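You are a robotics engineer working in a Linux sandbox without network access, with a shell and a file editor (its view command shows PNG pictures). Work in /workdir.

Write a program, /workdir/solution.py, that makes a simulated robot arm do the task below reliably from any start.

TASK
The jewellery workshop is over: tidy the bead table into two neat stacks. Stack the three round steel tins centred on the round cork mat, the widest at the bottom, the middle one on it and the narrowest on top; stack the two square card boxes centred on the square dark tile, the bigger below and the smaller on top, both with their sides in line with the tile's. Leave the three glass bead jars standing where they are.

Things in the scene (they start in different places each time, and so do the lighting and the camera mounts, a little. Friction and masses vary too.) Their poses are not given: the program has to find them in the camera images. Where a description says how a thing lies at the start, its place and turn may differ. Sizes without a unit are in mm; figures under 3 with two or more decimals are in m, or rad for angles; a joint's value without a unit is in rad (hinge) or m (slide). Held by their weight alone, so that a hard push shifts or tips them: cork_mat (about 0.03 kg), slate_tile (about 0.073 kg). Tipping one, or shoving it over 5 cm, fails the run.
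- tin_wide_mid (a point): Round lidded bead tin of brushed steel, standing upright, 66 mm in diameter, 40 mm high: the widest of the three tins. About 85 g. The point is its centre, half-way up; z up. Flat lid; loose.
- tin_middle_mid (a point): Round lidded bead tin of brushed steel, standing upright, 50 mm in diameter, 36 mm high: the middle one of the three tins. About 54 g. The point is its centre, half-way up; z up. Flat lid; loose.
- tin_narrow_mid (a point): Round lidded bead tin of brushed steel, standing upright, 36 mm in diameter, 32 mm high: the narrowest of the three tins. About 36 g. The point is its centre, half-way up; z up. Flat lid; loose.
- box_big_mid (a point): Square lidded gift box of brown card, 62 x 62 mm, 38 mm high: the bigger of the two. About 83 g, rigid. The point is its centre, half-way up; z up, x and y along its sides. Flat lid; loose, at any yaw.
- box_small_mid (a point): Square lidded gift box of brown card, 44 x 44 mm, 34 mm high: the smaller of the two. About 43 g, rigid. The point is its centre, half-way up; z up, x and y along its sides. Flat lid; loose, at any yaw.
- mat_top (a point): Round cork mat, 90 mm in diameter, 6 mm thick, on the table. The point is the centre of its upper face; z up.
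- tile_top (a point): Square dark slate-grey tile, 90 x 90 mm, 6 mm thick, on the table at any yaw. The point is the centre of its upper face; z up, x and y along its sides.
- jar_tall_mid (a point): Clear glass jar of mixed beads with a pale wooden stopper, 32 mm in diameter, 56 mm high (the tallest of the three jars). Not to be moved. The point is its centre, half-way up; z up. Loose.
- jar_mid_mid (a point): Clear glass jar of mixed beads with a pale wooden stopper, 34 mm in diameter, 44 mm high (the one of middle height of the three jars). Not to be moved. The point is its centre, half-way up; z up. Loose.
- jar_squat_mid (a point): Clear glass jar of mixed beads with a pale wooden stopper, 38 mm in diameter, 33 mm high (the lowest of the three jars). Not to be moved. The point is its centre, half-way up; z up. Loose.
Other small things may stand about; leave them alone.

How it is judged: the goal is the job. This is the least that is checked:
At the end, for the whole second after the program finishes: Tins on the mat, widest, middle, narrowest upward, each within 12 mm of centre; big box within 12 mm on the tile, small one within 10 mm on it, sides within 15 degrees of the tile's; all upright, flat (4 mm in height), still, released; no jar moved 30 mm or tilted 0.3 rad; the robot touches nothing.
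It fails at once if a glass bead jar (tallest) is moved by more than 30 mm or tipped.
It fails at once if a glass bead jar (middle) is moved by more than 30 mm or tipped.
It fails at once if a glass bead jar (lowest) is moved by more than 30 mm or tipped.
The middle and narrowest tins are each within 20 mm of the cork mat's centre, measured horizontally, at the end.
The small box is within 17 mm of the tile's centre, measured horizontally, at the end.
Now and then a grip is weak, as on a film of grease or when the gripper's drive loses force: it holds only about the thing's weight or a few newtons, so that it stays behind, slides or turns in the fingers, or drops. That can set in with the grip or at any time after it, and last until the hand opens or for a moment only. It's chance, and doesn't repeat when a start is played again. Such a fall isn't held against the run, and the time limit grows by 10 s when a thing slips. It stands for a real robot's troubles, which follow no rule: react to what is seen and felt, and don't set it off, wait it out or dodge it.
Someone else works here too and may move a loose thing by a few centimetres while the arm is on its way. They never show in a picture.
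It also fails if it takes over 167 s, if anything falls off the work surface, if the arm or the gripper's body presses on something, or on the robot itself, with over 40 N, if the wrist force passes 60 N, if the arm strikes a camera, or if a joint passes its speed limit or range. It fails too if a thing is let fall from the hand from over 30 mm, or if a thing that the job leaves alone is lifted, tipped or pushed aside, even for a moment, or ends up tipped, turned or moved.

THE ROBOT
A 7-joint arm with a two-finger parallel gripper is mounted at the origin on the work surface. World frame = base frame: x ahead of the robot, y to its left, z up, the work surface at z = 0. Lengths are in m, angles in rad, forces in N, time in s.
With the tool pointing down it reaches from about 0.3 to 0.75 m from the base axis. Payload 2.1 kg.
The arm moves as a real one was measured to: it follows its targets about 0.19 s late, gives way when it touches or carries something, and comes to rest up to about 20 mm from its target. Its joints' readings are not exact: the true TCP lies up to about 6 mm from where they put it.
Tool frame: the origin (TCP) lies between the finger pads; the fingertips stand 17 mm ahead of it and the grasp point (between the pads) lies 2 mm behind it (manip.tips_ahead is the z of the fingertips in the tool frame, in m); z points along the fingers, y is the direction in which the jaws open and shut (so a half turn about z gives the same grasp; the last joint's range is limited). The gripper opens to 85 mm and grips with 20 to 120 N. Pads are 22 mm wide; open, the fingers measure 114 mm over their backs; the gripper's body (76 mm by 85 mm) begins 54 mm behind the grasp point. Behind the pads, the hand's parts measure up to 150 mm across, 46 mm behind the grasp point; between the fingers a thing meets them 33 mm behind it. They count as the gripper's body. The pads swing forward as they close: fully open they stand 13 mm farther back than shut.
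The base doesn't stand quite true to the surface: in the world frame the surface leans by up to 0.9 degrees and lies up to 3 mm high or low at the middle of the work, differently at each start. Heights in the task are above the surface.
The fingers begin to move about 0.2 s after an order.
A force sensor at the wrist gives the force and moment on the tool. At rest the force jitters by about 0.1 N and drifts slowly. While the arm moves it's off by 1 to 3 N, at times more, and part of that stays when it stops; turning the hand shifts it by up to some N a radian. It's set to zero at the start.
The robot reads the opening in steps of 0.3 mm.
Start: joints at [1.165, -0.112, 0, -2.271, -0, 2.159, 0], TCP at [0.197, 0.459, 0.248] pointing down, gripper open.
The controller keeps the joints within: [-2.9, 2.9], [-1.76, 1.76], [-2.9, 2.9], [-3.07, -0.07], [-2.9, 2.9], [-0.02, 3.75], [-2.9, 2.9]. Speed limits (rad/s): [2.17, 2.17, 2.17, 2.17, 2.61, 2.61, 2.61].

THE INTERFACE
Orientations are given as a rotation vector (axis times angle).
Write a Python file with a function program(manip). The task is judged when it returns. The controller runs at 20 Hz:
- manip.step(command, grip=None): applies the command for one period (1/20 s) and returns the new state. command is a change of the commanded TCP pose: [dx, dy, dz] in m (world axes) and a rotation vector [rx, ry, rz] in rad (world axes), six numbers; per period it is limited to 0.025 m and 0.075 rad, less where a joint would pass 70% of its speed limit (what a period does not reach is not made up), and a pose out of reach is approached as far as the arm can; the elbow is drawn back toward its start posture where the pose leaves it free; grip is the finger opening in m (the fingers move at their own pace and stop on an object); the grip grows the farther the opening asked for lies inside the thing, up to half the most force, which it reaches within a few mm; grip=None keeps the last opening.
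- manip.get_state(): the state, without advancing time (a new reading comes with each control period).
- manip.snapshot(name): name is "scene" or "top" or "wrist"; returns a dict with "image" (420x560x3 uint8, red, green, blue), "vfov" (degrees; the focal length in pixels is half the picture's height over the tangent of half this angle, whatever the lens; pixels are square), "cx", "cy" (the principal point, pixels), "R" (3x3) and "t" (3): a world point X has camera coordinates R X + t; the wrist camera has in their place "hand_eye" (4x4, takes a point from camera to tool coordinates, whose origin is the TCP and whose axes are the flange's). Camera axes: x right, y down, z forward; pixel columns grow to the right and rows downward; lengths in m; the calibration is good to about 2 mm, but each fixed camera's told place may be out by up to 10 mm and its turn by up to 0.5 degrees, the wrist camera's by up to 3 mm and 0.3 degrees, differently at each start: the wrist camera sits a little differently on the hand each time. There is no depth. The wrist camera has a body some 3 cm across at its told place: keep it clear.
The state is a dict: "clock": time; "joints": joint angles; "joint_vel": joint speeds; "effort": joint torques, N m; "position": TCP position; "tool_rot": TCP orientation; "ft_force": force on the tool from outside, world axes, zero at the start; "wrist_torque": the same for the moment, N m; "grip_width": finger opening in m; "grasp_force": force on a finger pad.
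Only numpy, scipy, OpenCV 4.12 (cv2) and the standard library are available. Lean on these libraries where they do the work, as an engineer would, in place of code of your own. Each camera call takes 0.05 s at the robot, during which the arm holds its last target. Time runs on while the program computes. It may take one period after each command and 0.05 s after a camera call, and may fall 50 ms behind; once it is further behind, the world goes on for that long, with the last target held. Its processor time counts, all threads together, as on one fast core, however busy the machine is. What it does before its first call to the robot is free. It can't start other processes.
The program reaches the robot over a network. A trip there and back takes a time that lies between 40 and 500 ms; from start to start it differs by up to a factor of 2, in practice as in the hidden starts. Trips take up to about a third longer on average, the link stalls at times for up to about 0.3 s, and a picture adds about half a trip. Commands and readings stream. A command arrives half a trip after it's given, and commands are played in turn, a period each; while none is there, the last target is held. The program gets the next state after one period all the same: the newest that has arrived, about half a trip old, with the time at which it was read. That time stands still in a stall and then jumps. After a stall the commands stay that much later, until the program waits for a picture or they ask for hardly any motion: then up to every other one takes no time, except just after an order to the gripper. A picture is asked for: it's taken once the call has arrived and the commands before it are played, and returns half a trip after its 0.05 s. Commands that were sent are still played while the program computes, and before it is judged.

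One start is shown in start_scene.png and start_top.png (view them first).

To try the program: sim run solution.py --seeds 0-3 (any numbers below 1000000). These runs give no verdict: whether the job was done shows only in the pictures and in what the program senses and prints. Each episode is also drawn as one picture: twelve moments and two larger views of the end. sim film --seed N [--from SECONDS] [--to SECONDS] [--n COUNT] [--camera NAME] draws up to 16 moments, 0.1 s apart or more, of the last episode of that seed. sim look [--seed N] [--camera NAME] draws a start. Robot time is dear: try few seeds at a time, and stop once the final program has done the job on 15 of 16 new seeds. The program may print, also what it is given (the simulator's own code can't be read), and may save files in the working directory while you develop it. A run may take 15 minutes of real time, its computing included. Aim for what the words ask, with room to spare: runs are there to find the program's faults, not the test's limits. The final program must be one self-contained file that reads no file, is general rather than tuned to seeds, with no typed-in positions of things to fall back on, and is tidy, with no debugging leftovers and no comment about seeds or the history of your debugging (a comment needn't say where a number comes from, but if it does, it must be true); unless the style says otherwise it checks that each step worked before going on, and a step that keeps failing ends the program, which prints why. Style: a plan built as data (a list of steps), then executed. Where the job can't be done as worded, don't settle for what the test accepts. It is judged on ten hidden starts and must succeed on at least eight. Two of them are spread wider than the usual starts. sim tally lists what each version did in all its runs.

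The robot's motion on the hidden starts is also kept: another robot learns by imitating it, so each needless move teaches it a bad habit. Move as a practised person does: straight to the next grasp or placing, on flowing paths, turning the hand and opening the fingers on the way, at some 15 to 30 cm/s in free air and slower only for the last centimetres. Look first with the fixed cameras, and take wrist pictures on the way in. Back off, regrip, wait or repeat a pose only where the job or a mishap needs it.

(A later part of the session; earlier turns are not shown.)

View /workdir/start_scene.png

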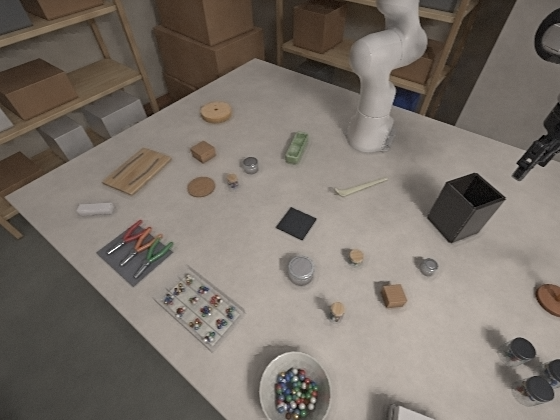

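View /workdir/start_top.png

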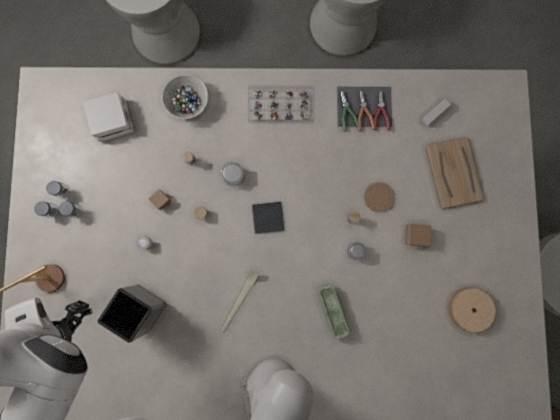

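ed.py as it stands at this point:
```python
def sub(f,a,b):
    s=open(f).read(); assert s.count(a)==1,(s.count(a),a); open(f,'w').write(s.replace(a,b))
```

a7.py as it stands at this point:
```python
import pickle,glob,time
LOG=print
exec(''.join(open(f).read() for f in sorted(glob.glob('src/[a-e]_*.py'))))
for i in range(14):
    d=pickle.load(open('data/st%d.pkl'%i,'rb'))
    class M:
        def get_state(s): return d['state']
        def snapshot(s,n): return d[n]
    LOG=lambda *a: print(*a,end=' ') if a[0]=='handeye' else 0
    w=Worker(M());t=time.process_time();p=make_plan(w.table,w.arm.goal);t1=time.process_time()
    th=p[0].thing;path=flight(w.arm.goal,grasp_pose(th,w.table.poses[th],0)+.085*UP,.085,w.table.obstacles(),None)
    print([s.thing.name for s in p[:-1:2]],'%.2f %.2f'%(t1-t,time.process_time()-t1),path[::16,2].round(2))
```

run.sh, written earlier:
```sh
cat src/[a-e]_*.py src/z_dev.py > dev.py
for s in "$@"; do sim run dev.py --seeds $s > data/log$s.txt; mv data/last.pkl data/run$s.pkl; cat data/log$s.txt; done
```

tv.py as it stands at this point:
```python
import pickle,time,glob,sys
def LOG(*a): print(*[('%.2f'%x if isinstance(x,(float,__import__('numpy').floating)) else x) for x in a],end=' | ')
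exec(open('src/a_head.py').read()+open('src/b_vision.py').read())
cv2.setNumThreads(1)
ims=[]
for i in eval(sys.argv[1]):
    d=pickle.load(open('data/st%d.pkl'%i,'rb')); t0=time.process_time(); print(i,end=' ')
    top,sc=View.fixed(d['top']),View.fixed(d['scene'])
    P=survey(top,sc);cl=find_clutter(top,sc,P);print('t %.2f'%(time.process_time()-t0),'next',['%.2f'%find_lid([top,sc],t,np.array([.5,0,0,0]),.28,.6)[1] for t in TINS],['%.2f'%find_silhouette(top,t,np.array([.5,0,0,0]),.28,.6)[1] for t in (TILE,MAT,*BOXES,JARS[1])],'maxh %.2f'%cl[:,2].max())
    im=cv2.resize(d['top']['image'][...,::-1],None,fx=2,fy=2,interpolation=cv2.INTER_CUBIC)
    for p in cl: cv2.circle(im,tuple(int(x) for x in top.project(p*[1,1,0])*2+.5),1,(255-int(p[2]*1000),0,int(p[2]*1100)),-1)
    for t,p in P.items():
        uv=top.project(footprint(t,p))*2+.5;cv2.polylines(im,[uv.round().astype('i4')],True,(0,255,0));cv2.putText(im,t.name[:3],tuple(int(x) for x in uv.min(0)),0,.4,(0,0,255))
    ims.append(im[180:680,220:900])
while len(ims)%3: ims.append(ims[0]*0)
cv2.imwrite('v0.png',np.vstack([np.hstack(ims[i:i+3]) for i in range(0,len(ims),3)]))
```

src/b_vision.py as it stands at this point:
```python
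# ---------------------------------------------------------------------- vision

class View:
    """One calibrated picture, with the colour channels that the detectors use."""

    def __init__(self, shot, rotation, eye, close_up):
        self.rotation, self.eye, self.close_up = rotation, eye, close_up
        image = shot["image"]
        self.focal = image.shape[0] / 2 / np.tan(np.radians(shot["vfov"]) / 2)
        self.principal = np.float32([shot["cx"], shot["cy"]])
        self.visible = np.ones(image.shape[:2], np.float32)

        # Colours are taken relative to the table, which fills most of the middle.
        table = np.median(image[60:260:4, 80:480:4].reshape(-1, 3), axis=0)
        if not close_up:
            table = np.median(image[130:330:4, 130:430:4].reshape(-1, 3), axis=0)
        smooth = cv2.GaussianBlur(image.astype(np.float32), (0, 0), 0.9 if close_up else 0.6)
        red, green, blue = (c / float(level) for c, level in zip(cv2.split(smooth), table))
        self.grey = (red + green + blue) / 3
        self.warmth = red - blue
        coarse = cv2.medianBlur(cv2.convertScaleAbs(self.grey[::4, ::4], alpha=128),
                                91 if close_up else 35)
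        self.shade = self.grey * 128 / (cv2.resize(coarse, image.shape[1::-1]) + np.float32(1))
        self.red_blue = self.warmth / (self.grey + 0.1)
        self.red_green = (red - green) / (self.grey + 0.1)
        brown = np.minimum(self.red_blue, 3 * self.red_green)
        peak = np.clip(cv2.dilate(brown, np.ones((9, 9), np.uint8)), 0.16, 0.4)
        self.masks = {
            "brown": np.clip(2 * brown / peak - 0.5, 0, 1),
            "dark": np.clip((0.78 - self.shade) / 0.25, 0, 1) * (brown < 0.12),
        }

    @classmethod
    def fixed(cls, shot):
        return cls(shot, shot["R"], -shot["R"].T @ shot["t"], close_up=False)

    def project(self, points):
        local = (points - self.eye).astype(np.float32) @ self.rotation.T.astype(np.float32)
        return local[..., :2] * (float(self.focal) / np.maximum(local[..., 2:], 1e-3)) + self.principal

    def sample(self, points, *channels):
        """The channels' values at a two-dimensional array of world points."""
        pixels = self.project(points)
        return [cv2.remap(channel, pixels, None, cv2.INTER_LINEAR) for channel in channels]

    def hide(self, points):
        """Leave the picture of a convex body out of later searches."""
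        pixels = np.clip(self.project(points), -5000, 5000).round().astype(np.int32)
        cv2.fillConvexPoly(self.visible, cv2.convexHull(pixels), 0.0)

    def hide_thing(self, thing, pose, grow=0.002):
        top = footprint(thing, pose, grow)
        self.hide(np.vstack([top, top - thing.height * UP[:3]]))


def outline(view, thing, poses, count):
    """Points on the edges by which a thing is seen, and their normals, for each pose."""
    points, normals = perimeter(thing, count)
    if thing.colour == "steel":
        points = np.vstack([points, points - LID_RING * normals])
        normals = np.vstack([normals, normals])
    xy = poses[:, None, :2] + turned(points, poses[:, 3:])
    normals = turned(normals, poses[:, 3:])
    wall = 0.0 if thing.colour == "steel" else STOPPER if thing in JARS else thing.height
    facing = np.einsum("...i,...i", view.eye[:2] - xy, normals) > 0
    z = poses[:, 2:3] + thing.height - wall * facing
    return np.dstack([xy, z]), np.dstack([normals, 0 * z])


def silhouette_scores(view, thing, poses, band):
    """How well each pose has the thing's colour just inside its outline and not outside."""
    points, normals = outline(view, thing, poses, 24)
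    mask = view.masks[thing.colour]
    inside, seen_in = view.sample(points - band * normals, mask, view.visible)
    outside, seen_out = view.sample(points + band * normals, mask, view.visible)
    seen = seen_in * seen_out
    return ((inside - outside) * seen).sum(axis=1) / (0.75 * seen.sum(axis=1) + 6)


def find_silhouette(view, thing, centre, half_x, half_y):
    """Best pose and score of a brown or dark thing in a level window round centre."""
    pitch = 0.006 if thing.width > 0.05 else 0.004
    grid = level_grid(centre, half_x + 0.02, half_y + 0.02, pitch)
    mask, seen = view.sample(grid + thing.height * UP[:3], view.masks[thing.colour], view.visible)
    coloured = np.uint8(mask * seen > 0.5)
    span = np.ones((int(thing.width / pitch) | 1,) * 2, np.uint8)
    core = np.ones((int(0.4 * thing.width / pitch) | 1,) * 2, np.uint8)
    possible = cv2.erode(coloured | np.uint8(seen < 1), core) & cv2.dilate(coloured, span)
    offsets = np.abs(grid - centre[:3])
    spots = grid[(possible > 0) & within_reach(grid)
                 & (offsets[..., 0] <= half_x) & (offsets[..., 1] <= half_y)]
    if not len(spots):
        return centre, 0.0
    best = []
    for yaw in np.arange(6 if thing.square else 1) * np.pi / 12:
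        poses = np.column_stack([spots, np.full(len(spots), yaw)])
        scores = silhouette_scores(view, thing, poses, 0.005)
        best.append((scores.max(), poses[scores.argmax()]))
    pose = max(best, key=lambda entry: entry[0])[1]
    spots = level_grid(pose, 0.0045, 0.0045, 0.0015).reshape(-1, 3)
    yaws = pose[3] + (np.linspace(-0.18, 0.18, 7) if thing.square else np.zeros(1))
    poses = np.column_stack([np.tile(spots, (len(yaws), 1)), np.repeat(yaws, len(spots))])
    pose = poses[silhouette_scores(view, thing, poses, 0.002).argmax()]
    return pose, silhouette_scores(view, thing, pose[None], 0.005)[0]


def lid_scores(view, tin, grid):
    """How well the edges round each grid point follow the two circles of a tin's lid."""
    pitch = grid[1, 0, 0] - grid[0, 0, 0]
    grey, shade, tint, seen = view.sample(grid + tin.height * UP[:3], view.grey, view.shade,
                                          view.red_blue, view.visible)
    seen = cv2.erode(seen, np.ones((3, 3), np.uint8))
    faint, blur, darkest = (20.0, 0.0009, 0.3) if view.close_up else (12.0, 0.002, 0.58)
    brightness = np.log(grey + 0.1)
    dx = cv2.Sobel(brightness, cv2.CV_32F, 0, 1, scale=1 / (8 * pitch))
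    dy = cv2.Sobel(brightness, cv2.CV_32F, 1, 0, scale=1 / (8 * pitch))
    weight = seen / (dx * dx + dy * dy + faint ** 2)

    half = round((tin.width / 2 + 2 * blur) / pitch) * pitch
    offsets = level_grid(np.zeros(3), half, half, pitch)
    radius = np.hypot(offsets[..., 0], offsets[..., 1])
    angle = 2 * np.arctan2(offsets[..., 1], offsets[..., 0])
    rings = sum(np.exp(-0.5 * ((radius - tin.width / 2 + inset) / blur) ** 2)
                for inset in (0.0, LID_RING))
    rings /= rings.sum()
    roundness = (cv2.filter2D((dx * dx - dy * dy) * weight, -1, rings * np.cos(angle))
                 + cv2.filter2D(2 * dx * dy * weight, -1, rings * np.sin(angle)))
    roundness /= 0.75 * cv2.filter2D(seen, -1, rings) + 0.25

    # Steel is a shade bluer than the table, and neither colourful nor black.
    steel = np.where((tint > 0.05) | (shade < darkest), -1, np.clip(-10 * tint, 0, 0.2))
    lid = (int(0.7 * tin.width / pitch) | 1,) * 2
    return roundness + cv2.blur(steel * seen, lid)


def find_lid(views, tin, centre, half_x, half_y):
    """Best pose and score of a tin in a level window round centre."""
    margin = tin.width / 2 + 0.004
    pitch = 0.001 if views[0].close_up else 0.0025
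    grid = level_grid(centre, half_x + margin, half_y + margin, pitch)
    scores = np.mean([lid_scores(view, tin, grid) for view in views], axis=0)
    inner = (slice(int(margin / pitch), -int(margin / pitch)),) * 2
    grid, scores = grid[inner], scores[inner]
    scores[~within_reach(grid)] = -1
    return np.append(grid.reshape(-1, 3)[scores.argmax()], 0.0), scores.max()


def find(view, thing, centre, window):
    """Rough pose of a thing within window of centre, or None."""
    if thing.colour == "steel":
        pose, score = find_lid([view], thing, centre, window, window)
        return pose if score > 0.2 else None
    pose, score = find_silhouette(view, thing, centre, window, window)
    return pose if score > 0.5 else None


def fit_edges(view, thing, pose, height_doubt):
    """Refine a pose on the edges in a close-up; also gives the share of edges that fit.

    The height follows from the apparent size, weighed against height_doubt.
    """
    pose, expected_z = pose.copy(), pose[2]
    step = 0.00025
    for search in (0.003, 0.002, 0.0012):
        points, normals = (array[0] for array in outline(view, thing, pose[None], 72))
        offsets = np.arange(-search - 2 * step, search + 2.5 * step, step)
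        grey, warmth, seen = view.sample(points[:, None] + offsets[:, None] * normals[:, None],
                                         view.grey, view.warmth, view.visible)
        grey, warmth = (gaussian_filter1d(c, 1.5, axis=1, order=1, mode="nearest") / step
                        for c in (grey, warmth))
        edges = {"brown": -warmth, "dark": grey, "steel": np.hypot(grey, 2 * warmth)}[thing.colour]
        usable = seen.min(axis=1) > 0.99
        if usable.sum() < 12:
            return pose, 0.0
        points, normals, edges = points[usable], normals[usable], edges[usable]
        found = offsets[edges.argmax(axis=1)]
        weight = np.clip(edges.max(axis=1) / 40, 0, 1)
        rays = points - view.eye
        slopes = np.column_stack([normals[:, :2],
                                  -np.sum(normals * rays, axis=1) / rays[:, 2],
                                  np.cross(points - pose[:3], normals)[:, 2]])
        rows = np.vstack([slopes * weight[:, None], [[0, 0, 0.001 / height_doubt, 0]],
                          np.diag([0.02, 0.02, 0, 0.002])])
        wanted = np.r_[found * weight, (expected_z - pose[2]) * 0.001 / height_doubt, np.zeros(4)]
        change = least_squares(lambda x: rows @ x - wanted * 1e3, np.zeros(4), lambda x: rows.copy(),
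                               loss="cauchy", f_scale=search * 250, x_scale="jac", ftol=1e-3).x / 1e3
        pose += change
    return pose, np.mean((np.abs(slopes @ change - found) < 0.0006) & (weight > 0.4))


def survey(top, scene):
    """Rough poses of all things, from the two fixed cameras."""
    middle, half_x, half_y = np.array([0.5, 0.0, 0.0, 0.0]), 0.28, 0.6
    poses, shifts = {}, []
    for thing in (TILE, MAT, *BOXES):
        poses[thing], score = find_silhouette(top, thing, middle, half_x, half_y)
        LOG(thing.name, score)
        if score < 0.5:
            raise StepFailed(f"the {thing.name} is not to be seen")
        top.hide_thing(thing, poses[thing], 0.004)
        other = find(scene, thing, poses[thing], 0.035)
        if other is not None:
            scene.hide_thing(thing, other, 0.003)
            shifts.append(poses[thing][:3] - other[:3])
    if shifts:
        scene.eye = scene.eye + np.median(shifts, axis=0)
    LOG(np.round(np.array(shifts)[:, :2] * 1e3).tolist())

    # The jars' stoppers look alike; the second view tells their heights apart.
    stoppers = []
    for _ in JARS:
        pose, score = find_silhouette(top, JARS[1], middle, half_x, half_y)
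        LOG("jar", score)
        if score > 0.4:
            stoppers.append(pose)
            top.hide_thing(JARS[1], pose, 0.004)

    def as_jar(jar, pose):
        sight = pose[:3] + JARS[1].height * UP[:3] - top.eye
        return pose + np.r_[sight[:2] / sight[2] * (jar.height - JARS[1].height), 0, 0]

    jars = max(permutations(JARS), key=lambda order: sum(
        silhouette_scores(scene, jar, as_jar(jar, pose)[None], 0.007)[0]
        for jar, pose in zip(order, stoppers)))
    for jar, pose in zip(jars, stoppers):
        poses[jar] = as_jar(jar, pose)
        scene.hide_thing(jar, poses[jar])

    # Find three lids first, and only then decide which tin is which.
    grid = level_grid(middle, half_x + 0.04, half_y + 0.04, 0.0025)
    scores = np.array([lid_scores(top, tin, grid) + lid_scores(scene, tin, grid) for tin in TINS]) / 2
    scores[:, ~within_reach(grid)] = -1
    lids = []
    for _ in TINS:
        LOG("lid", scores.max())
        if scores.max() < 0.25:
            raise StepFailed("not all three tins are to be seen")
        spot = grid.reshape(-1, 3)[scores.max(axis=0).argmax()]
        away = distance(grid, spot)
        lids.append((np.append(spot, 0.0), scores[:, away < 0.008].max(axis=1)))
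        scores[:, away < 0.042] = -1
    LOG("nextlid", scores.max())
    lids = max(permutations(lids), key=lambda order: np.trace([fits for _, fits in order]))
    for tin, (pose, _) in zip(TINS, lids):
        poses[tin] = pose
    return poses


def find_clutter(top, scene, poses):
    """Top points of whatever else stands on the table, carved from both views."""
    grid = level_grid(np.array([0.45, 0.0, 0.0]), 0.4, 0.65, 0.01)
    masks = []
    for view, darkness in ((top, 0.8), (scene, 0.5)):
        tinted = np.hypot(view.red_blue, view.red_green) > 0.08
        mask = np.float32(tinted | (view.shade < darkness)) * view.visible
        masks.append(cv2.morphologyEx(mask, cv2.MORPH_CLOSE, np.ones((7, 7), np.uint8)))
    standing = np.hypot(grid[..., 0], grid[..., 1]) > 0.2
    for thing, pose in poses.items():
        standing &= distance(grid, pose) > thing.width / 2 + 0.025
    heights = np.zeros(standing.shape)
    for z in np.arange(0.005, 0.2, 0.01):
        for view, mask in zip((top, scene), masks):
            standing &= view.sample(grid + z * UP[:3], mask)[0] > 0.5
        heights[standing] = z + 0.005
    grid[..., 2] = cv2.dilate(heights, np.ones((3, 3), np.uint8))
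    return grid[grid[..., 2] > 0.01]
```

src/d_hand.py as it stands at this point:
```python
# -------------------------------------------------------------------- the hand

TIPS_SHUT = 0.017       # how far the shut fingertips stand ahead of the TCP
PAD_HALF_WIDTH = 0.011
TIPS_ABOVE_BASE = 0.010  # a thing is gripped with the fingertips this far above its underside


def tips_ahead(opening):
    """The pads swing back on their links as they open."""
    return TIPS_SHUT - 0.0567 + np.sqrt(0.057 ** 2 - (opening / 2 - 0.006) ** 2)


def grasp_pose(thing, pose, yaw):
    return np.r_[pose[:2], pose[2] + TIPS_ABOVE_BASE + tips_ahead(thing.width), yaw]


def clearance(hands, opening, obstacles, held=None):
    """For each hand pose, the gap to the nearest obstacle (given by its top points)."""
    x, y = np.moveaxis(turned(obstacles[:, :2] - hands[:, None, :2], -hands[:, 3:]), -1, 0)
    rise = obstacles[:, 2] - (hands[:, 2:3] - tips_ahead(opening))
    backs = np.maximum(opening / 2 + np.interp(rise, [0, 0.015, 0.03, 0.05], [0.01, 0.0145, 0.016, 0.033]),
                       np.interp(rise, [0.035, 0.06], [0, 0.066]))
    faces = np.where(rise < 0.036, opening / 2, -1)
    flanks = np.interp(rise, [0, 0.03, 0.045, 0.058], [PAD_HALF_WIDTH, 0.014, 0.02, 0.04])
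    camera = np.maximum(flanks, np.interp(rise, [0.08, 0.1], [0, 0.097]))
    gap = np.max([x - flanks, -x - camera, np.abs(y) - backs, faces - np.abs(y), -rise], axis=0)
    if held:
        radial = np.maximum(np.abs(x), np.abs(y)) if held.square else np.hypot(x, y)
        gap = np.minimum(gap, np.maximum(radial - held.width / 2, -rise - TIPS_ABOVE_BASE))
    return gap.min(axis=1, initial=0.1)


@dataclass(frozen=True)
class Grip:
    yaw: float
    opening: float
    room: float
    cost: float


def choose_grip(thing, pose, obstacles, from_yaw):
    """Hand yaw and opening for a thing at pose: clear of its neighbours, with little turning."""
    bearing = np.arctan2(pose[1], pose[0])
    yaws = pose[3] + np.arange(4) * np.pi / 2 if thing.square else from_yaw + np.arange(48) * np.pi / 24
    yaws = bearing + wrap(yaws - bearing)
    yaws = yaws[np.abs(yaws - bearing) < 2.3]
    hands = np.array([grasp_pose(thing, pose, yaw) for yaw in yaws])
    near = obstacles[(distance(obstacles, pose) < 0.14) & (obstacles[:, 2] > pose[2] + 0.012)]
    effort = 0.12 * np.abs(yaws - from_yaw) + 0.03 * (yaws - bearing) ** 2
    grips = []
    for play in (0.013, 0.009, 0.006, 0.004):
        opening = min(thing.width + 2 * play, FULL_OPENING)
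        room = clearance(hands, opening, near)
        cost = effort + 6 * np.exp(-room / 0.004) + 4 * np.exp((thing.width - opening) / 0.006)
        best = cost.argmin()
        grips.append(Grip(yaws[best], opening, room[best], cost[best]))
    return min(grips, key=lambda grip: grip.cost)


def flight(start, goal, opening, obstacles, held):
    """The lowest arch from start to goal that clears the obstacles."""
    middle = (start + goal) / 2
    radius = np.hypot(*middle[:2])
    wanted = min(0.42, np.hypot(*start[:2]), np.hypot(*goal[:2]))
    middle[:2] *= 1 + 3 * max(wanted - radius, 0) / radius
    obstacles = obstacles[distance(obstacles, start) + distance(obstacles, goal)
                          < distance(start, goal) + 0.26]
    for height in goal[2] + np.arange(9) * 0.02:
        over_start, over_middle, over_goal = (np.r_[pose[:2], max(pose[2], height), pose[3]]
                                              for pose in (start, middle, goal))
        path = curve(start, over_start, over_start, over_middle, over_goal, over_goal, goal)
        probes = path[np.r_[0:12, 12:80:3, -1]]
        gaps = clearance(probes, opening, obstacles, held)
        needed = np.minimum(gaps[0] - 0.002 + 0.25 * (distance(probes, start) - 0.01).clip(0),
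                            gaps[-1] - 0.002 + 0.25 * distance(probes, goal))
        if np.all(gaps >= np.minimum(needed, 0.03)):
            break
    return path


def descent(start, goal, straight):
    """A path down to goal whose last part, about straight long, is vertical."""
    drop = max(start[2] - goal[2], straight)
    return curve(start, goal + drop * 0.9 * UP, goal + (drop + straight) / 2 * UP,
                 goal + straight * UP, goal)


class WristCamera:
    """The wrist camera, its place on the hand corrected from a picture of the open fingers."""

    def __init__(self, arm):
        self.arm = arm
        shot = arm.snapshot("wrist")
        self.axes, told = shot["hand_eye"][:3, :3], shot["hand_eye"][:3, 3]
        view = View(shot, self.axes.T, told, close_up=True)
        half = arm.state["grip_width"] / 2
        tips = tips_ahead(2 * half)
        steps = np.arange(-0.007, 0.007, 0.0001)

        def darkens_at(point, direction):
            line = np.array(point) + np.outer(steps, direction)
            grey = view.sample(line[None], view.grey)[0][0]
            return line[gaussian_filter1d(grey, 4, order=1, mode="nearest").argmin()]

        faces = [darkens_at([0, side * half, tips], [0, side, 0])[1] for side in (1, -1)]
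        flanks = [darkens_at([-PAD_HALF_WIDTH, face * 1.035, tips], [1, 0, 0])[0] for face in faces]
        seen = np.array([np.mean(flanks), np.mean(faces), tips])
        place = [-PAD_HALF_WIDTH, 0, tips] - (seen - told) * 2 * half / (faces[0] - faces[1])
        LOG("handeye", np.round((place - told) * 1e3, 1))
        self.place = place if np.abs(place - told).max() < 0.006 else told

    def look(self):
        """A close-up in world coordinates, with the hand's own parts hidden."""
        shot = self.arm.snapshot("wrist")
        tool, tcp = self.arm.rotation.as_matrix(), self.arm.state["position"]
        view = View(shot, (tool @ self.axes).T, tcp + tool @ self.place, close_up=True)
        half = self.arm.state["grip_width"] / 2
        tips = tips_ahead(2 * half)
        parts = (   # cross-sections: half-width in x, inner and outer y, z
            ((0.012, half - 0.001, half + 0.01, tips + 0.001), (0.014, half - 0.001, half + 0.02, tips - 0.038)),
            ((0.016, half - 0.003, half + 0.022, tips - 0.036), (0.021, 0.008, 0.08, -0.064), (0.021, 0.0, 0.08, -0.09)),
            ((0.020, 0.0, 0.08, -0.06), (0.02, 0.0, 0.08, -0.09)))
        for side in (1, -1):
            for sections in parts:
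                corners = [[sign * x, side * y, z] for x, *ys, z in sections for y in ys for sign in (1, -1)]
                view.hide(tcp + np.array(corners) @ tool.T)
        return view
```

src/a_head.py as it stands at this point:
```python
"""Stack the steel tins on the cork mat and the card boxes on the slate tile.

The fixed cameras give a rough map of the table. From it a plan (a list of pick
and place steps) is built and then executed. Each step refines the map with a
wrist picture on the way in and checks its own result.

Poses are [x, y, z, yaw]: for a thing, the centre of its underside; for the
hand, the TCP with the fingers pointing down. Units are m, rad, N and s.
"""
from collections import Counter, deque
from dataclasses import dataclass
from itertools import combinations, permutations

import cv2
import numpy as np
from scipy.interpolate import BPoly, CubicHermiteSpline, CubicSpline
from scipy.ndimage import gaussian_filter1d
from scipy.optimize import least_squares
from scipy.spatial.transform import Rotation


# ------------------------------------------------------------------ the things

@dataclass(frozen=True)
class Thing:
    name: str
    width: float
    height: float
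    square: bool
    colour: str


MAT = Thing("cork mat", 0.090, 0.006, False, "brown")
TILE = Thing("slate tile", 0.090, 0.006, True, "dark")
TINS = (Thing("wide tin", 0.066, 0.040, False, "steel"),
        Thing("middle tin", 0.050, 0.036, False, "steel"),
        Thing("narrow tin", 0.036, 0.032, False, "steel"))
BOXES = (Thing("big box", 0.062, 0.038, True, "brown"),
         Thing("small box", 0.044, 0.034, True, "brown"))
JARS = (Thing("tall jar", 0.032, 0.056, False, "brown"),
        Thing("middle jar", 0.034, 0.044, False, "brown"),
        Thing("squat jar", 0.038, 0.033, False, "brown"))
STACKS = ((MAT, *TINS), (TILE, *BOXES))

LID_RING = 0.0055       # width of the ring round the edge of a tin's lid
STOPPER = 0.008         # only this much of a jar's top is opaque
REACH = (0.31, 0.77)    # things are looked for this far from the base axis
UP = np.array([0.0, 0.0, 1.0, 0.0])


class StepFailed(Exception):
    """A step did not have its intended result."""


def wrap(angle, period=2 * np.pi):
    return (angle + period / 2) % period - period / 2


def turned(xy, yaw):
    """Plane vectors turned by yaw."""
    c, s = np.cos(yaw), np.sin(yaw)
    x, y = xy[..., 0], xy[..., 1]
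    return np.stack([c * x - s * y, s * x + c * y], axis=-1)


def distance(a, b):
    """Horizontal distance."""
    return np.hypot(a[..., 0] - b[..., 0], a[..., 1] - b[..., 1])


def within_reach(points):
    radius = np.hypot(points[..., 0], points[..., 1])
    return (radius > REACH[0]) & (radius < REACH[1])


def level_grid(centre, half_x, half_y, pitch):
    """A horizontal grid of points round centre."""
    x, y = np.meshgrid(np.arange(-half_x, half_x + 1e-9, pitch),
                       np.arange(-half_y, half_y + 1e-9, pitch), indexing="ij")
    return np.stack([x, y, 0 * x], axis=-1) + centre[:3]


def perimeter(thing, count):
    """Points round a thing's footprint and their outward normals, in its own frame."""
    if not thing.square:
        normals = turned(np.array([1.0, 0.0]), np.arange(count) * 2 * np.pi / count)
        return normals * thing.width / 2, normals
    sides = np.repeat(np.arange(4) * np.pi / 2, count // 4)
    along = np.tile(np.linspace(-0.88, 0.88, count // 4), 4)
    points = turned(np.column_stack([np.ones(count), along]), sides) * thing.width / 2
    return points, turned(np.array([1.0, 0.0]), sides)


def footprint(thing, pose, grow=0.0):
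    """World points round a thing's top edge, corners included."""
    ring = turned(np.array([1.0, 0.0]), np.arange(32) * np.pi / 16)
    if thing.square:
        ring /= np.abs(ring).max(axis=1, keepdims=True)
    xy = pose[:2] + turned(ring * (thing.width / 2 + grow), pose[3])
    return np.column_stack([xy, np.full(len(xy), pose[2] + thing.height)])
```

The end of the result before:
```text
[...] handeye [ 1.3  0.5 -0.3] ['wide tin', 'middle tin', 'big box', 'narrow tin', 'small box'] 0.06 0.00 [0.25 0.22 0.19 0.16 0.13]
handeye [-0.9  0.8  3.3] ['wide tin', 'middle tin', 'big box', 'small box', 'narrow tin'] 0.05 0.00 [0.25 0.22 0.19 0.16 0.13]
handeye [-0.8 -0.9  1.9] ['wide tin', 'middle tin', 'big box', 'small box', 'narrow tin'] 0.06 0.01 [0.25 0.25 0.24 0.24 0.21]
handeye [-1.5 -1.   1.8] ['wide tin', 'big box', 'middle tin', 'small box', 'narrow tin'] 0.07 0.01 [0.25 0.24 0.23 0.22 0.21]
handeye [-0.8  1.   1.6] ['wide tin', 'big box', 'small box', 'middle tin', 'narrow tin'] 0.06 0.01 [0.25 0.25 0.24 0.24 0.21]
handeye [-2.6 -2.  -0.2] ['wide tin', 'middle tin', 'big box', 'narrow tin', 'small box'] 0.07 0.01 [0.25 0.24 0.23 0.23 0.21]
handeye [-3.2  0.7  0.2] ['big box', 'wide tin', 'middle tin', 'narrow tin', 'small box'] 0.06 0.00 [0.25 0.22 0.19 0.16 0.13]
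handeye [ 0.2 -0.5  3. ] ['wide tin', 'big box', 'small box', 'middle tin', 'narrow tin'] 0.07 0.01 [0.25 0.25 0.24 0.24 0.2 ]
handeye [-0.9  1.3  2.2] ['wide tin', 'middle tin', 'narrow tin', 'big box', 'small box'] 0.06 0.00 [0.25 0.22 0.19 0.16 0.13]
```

```bash
cd /workdir; python3 - <<'E'
from ed import sub
f='src/b_vision.py'
s=open(f).read()
a=s.index("        # Colours are taken relative");b=s.index("        brown = np.minimum")
s=s[:a]+'''        # Colours are taken relative to the table's, which from afar varies over the picture.
        if close_up:
            sparse = image[:260:4, ::4].reshape(-1, 3)
            table = np.percentile(sparse, 65, axis=0).astype(np.float32)
        else:
            sparse = cv2.resize(image, None, fx=0.25, fy=0.25, interpolation=cv2.INTER_AREA)
            table = cv2.blur(cv2.medianBlur(sparse, 31).astype(np.float32), (7, 7))
            table = cv2.resize(table, image.shape[1::-1])
        smooth = cv2.GaussianBlur(image.astype(np.float32), (0, 0), 0.9 if close_up else 0.6)
        red, green, blue = cv2.split(smooth / np.maximum(table, 1))
        self.grey = (red + green + blue) / 3
        self.warmth = red - blue
        self.red_blue = self.warmth / (self.grey + 0.1)
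        self.red_green = (red - green) / (self.grey + 0.1)
'''+s[b:]
s=s.replace('''    grey, shade, tint, seen = view.sample(grid + tin.height * UP[:3], view.grey, view.shade,
                                          view.red_blue, view.visible)''','''    grey, tint, seen = view.sample(grid + tin.height * UP[:3],
                                   view.grey, view.red_blue, view.visible)''').replace("(tint > 0.05) | (shade < darkest)","(tint > 0.06) | (grey < darkest)").replace('.shade','.grey').replace("0.002, 0.58","0.002, 0.55")
open(f,'w').write(s)
f='src/d_hand.py'
sub(f,'''    for height in goal[2] + np.arange(9) * 0.02:
        over_start, over_middle, over_goal = (np.r_[pose[:2], max(pose[2], height), pose[3]]
                                              for pose in (start, middle, goal))
        path = curve(start, over_start, over_start, over_middle, over_goal, over_goal, goal)
''','''    level = max(goal[2] - start[2], 0)
    for early, late in sorted(product(np.arange(7) * 0.025, repeat=2), key=np.linalg.norm):
        over_start, over_goal = start + (level + early) * UP, goal + late * UP
        middle[2] = max(over_start[2], over_goal[2])
        path = curve(start, over_start, over_start, middle, over_goal, over_goal, goal)
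''')
sub(f,"place = [-PAD_HALF_WIDTH, 0, tips]","place = [-TIP_HALF_WIDTH, 0, tips]")
sub(f,"darkens_at([-PAD_HALF_WIDTH","darkens_at([-TIP_HALF_WIDTH")
sub(f,"[PAD_HALF_WIDTH, 0.014","[0.011, 0.014")
sub(f,"PAD_HALF_WIDTH = 0.011","TIP_HALF_WIDTH = 0.010")
sub('src/a_head.py','permutations','permutations, product')
E
python3 tv.py "range(14)" | sed 's/\[\[.*\]\]//; s/| t .*//'; python3 a7.py | cut -d']' -f3-; bash run.sh 0
```

```text
0 slate tile 1.00 | cork mat 0.95 | big box 0.85 | small box 0.81 |  | jar 0.83 | jar 0.84 | jar 0.82 | lid 0.80 | lid 0.75 | lid 0.71 | nextlid 0.26 
1 slate tile 0.99 | cork mat 0.88 | big box 0.80 | small box 0.82 |  | jar 0.85 | jar 0.80 | jar 0.76 | lid 0.69 | lid 0.69 | lid 0.60 | nextlid 0.33 
2 slate tile 1.00 | cork mat 0.91 | big box 0.84 | small box 0.80 |  | jar 0.93 | jar 0.88 | jar 0.81 | lid 0.74 | lid 0.50 | lid 0.43 | nextlid 0.32 
3 slate tile 1.00 | cork mat 0.91 | big box 0.86 | small box 0.81 |  | jar 0.84 | jar 0.78 | jar 0.76 | lid 0.76 | lid 0.69 | lid 0.64 | nextlid 0.33 
4 slate tile 1.00 | cork mat 0.88 | big box 0.82 | small box 0.80 |  | jar 0.86 | jar 0.82 | jar 0.77 | lid 0.76 | lid 0.68 | lid 0.57 | nextlid 0.25 
5 slate tile 1.00 | cork mat 0.89 | big box 0.80 | small box 0.84 |  | jar 0.89 | jar 0.74 | jar 0.76 | lid 0.69 | lid 0.67 | lid 0.61 | nextlid 0.37 
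6 slate tile 0.99 | cork mat 0.92 | big box 0.80 | small box 0.78 |  | jar 0.92 | jar 0.80 | jar 0.72 | lid 0.65 | lid 0.60 | lid 0.50 | nextlid 0.27 
7 slate tile 1.00 | cork mat 0.89 | big box 0.83 | small box 0.79 |  | jar 0.86 | jar 0.85 | jar 0.67 | lid 0.81 | lid 0.79 | lid 0.67 | nextlid 0.32 
8 slate tile 1.00 | cork mat 0.90 | big box 0.83 | small box 0.77 |  | jar 0.91 | jar 0.78 | jar 0.76 | lid 0.73 | lid 0.64 | lid 0.59 | nextlid 0.27 
9 slate tile 1.00 | cork mat 0.93 | big box 0.83 | small box 0.81 |  | jar 0.86 | jar 0.76 | jar 0.76 | lid 0.69 | lid 0.69 | lid 0.66 | nextlid 0.35 
10 slate tile 0.99 | cork mat 0.90 | big box 0.80 | small box 0.82 |  | jar 0.85 | jar 0.81 | jar 0.67 | lid 0.73 | lid 0.70 | lid 0.66 | nextlid 0.28 
11 slate tile 1.00 | cork mat 0.92 | big box 0.84 | small box 0.79 |  | jar 0.87 | jar 0.88 | jar 0.80 | lid 0.61 | lid 0.59 | lid 0.53 | nextlid 0.28 
12 slate tile 1.00 | cork mat 0.90 | big box 0.82 | small box 0.83 |  | jar 0.90 | jar 0.69 | jar 0.70 | lid 0.66 | lid 0.58 | lid 0.55 | nextlid 0.34 
13 slate tile 1.00 | cork mat 0.93 | big box 0.82 | small box 0.83 |  | jar 0.87 | jar 0.75 | jar 0.76 | lid 0.69 | lid 0.64 | lid 0.54 | nextlid 0.30 
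 0.06 0.00 [0.25 0.24 0.22 0.19 0.16]
 0.06 0.00 [0.25 0.25 0.23 0.19 0.15]
 0.06 0.00 [0.25 0.23 0.21 0.18 0.15]
 0.05 0.01 [0.25 0.28 0.25 0.22 0.17]
 0.07 0.01 [0.25 0.25 0.23 0.19 0.15]
 0.06 0.00 [0.25 0.23 0.21 0.18 0.15]
 0.06 0.00 [0.25 0.23 0.21 0.18 0.14]
 0.06 0.01 [0.25 0.26 0.23 0.2  0.16]
 0.08 0.00 [0.25 0.25 0.23 0.19 0.15]
 0.06 0.01 [0.25 0.28 0.25 0.22 0.17]
 0.06 0.01 [0.25 0.25 0.23 0.2  0.15]
 0.06 0.00 [0.25 0.23 0.21 0.18 0.15]
 0.06 0.01 [0.25 0.28 0.25 0.21 0.16]
 0.06 0.00 [0.25 0.23 0.21 0.18 0.15]
seed 0: ran (54.98 s, 0.44 s of it while the program computed)
  peaks (forces smoothed over 0.04 s; joint_speed as a share of its limit): {'wrist_N': 26.9, 'joint_speed': 0.56}
  printed:
    slate tile 0.9974308
    cork mat 0.9471996
    big box 0.8528221
    small box 0.81492084
    [[18.0, 6.0], [21.0, 6.0], [14.0, 4.0], [26.0, 4.0]]
    jar 0.8294539
    jar 0.83729476
    jar 0.8172825
    lid 0.8027493
    lid 0.75497955
    lid 0.7073072
    nextlid 0.26265568
    handeye [-1.3  0.8  2.2]
    1.1 pick big box
      saw big box [ 546.7 -376.7    5.7   59.5] [ 15.7 -10.7   5.7] fit 0.75
      grip -0.53 0.085 room 0.0264
      closed [ 2.5 -1.3  2.4 -4.8] 0.0607 64.6
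    7.5 place big box
      held [ -2.9   0.  -23.9   0. ] [-2.7  0.2 -5.2 -7.2] fit 0.25
      held [ -2.9   0.  -23.9   0. ] [  4.8   1.4  -0.  -20.1] fit 0.05
      held [ -2.9   0.  -23.9   0. ] [-2.9  0.3 -5.4 -0.6] fit 0.22
      held [ -2.9   0.  -23.9   0. ] [-2.8  0.5 -5.4  6.3] fit 0.22
      held [ -2.9   0.  -23.9   0. ] [ -2.3   2.5 -17.  -15.2] fit 0.42
      held [ -2.9   0.  -23.9   0. ] [ 11.9  -0.    0.  -39.7] fit 0.00
      held [ -2.9   0.  -23.9   0. ] [-11.9   0.1  -5.7 -17.5] fit 1.00
      saw slate tile [671.3 -30.    9.8  37.2] [ 6.4 -2.2  7. ] fit 1.00
      down True [-0.7 -1.1 -8.8  0.2] room 0.0399
      saw big box [670.6 -30.9   7.5  35.8] [-0.   0.2 -8.3] fit 0.97
    12.4 pick wide tin
      saw wide tin [ 522.3 -156.5   -4.1   -0. ] [ -5.7  12.6 -11.9] fit 0.80
      saw tall jar [ 433.6 -174.9    5.7   -0. ] [-4. 19. -0.] fit 0.49
      grip -0.53 0.085 room 0.0246
      closed [-0.8 13.8  1.2 26.6] 0.0601 61.8
    Trying again: the fingers did not close squarely on the wide tin.
    16.7 pick wide tin
      saw wide tin [ 536.3 -167.3   -6.    -0. ] [ 14.  -10.8  -1.8] fit 0.80
      saw tall jar [ 431.6 -180.4    5.7    0. ] [-2.  -5.6 -0. ] fit 0.40
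      grip -0.53 0.085 room 0.0382
      closed [ -2.1 -17.1   2.6 -29.9] 0.0646 66.0
    19.9 place wide tin
      held [ -7.3   0.  -23.1   0. ] [ 0.3 -0.5 -0.1 -0. ] fit 0.48
      held [ -6.9  -0.5 -23.2   0. ] [2.9 0.2 5.2 0. ] fit 0.73
      saw cork mat [433.3  31.1   0.5  -0. ] [-8.5  2.7 -5.2] fit 1.00
      down True [12.5 -0.7 -0.4  2.1] room 0.1000
      saw wide tin [443.   30.4   6.7  -0. ] [-2.8  0.   0.2] fit 0.79
      OFF
    24.8 pick middle tin
      saw middle tin [628.8 219.   -0.7   0. ] [-8.5  7.7 -3.8] fit 0.89
      saw middle jar [ 5.001e+02  1.975e+02  4.000e-01 -0.000e+00] [-7.7 12.8 -0. ] fit 0.50
      saw squat jar [ 6.497e+02  1.480e+02  5.000e-01 -0.000e+00] [-7.4  8.7 -0. ] fit 0.69
      grip -0.53 0.076 room 0.0221
      closed [-0.7 -1.7  2.6 -3.6] 0.0485 54.1
    29.2 place middle tin
      held [ -0.3   0.  -26.6   0. ] [ 0.5 -0.7  0.7  0. ] fit 0.48
      held [  0.2  -0.7 -25.9   0. ] [ 4.8  0.1  3.6 -0. ] fit 0.76
      saw wide tin [443.3  32.1   5.   -0. ] [ 0.4  1.7 -1.6] fit 0.88
      down True [ 9.7  0.7 -1.3 -1.5] room 0.1000
      saw middle tin [447.5  32.2  44.6  -0. ] [-5.6 -0.6 -0.4] fit 0.82
    34.3 pick small box
      saw small box [539.  414.6   0.7   4.3] [-4.8  8.5  0.2] fit 0.75
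      grip 0.07 0.070 room 0.1000
      closed [-0.2 -0.1  2.4 -3.1] 0.0430 60.8
    38.7 place small box
      held [  0.2   0.  -27.5   0. ] [  4.   -0.    0.2 -19.2] fit 0.37
      held [  0.2   0.  -27.5   0. ] [  3.9   0.2   0.2 -11.1] fit 0.40
      held [  0.2   0.  -27.5   0. ] [ -3.7   0.3   0.  -26.4] fit 0.03
      held [  0.2   0.  -27.5   0. ] [ 1.9 -2.  -7.  97. ] fit 0.03
      held [  0.2   0.  -27.5   0. ] [  1.7   1.5 -14.    0.2] fit 0.03
      held [  0.2   0.  -27.5   0. ] [10.1  0.   0.  18.9] fit 0.00
      held [  0.2   0.  -27.5   0. ] [-9.   0.4 -3.4  6.4] fit 0.11
      saw big box [671.6 -24.8   9.4  37.1] [1.1 6.  1.9] fit 1.00
      saw narrow tin [ 696.3 -134.8   -3.1   -0. ] [ 0.7  1.9 -3.7] fit 0.68
      down True [-11.   -8.5  -7.4   0.8] room 0.0902
      saw small box [655.1 -40.7  56.4  35.9] [-5.5 -7.3  8.9] fit 0.59
      OFF
    43.4 pick narrow tin
      saw narrow tin [ 697.4 -139.1   -3.8   -0. ] [ 1.1 -4.3 -0.7] fit 0.78
      grip -0.66 0.062 room 0.0266
      closed [-1.9 -1.4  1.6 -8.7] 0.0342 59.6
    47.5 place narrow tin
      held [  0.6   0.  -27.7   0. ] [-1.7 -0.2  2.8 -0. ] fit 0.88
      saw middle tin [445.6  28.4  43.   -0. ] [-1.9 -3.8 -1.6] fit 0.69
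      down True [-15.1  -3.5   0.5  -1.9] room 0.1000
      saw narrow tin [450.6  32.8  79.1   0. ] [20.1  8.   0.1] fit 0.39
      UNSEEN
      OFF
    51.8 withdraw None
    Both stacks are built.
seed 0 drawn, picture: /workdir/pics/film_16_0.png
1 run
```

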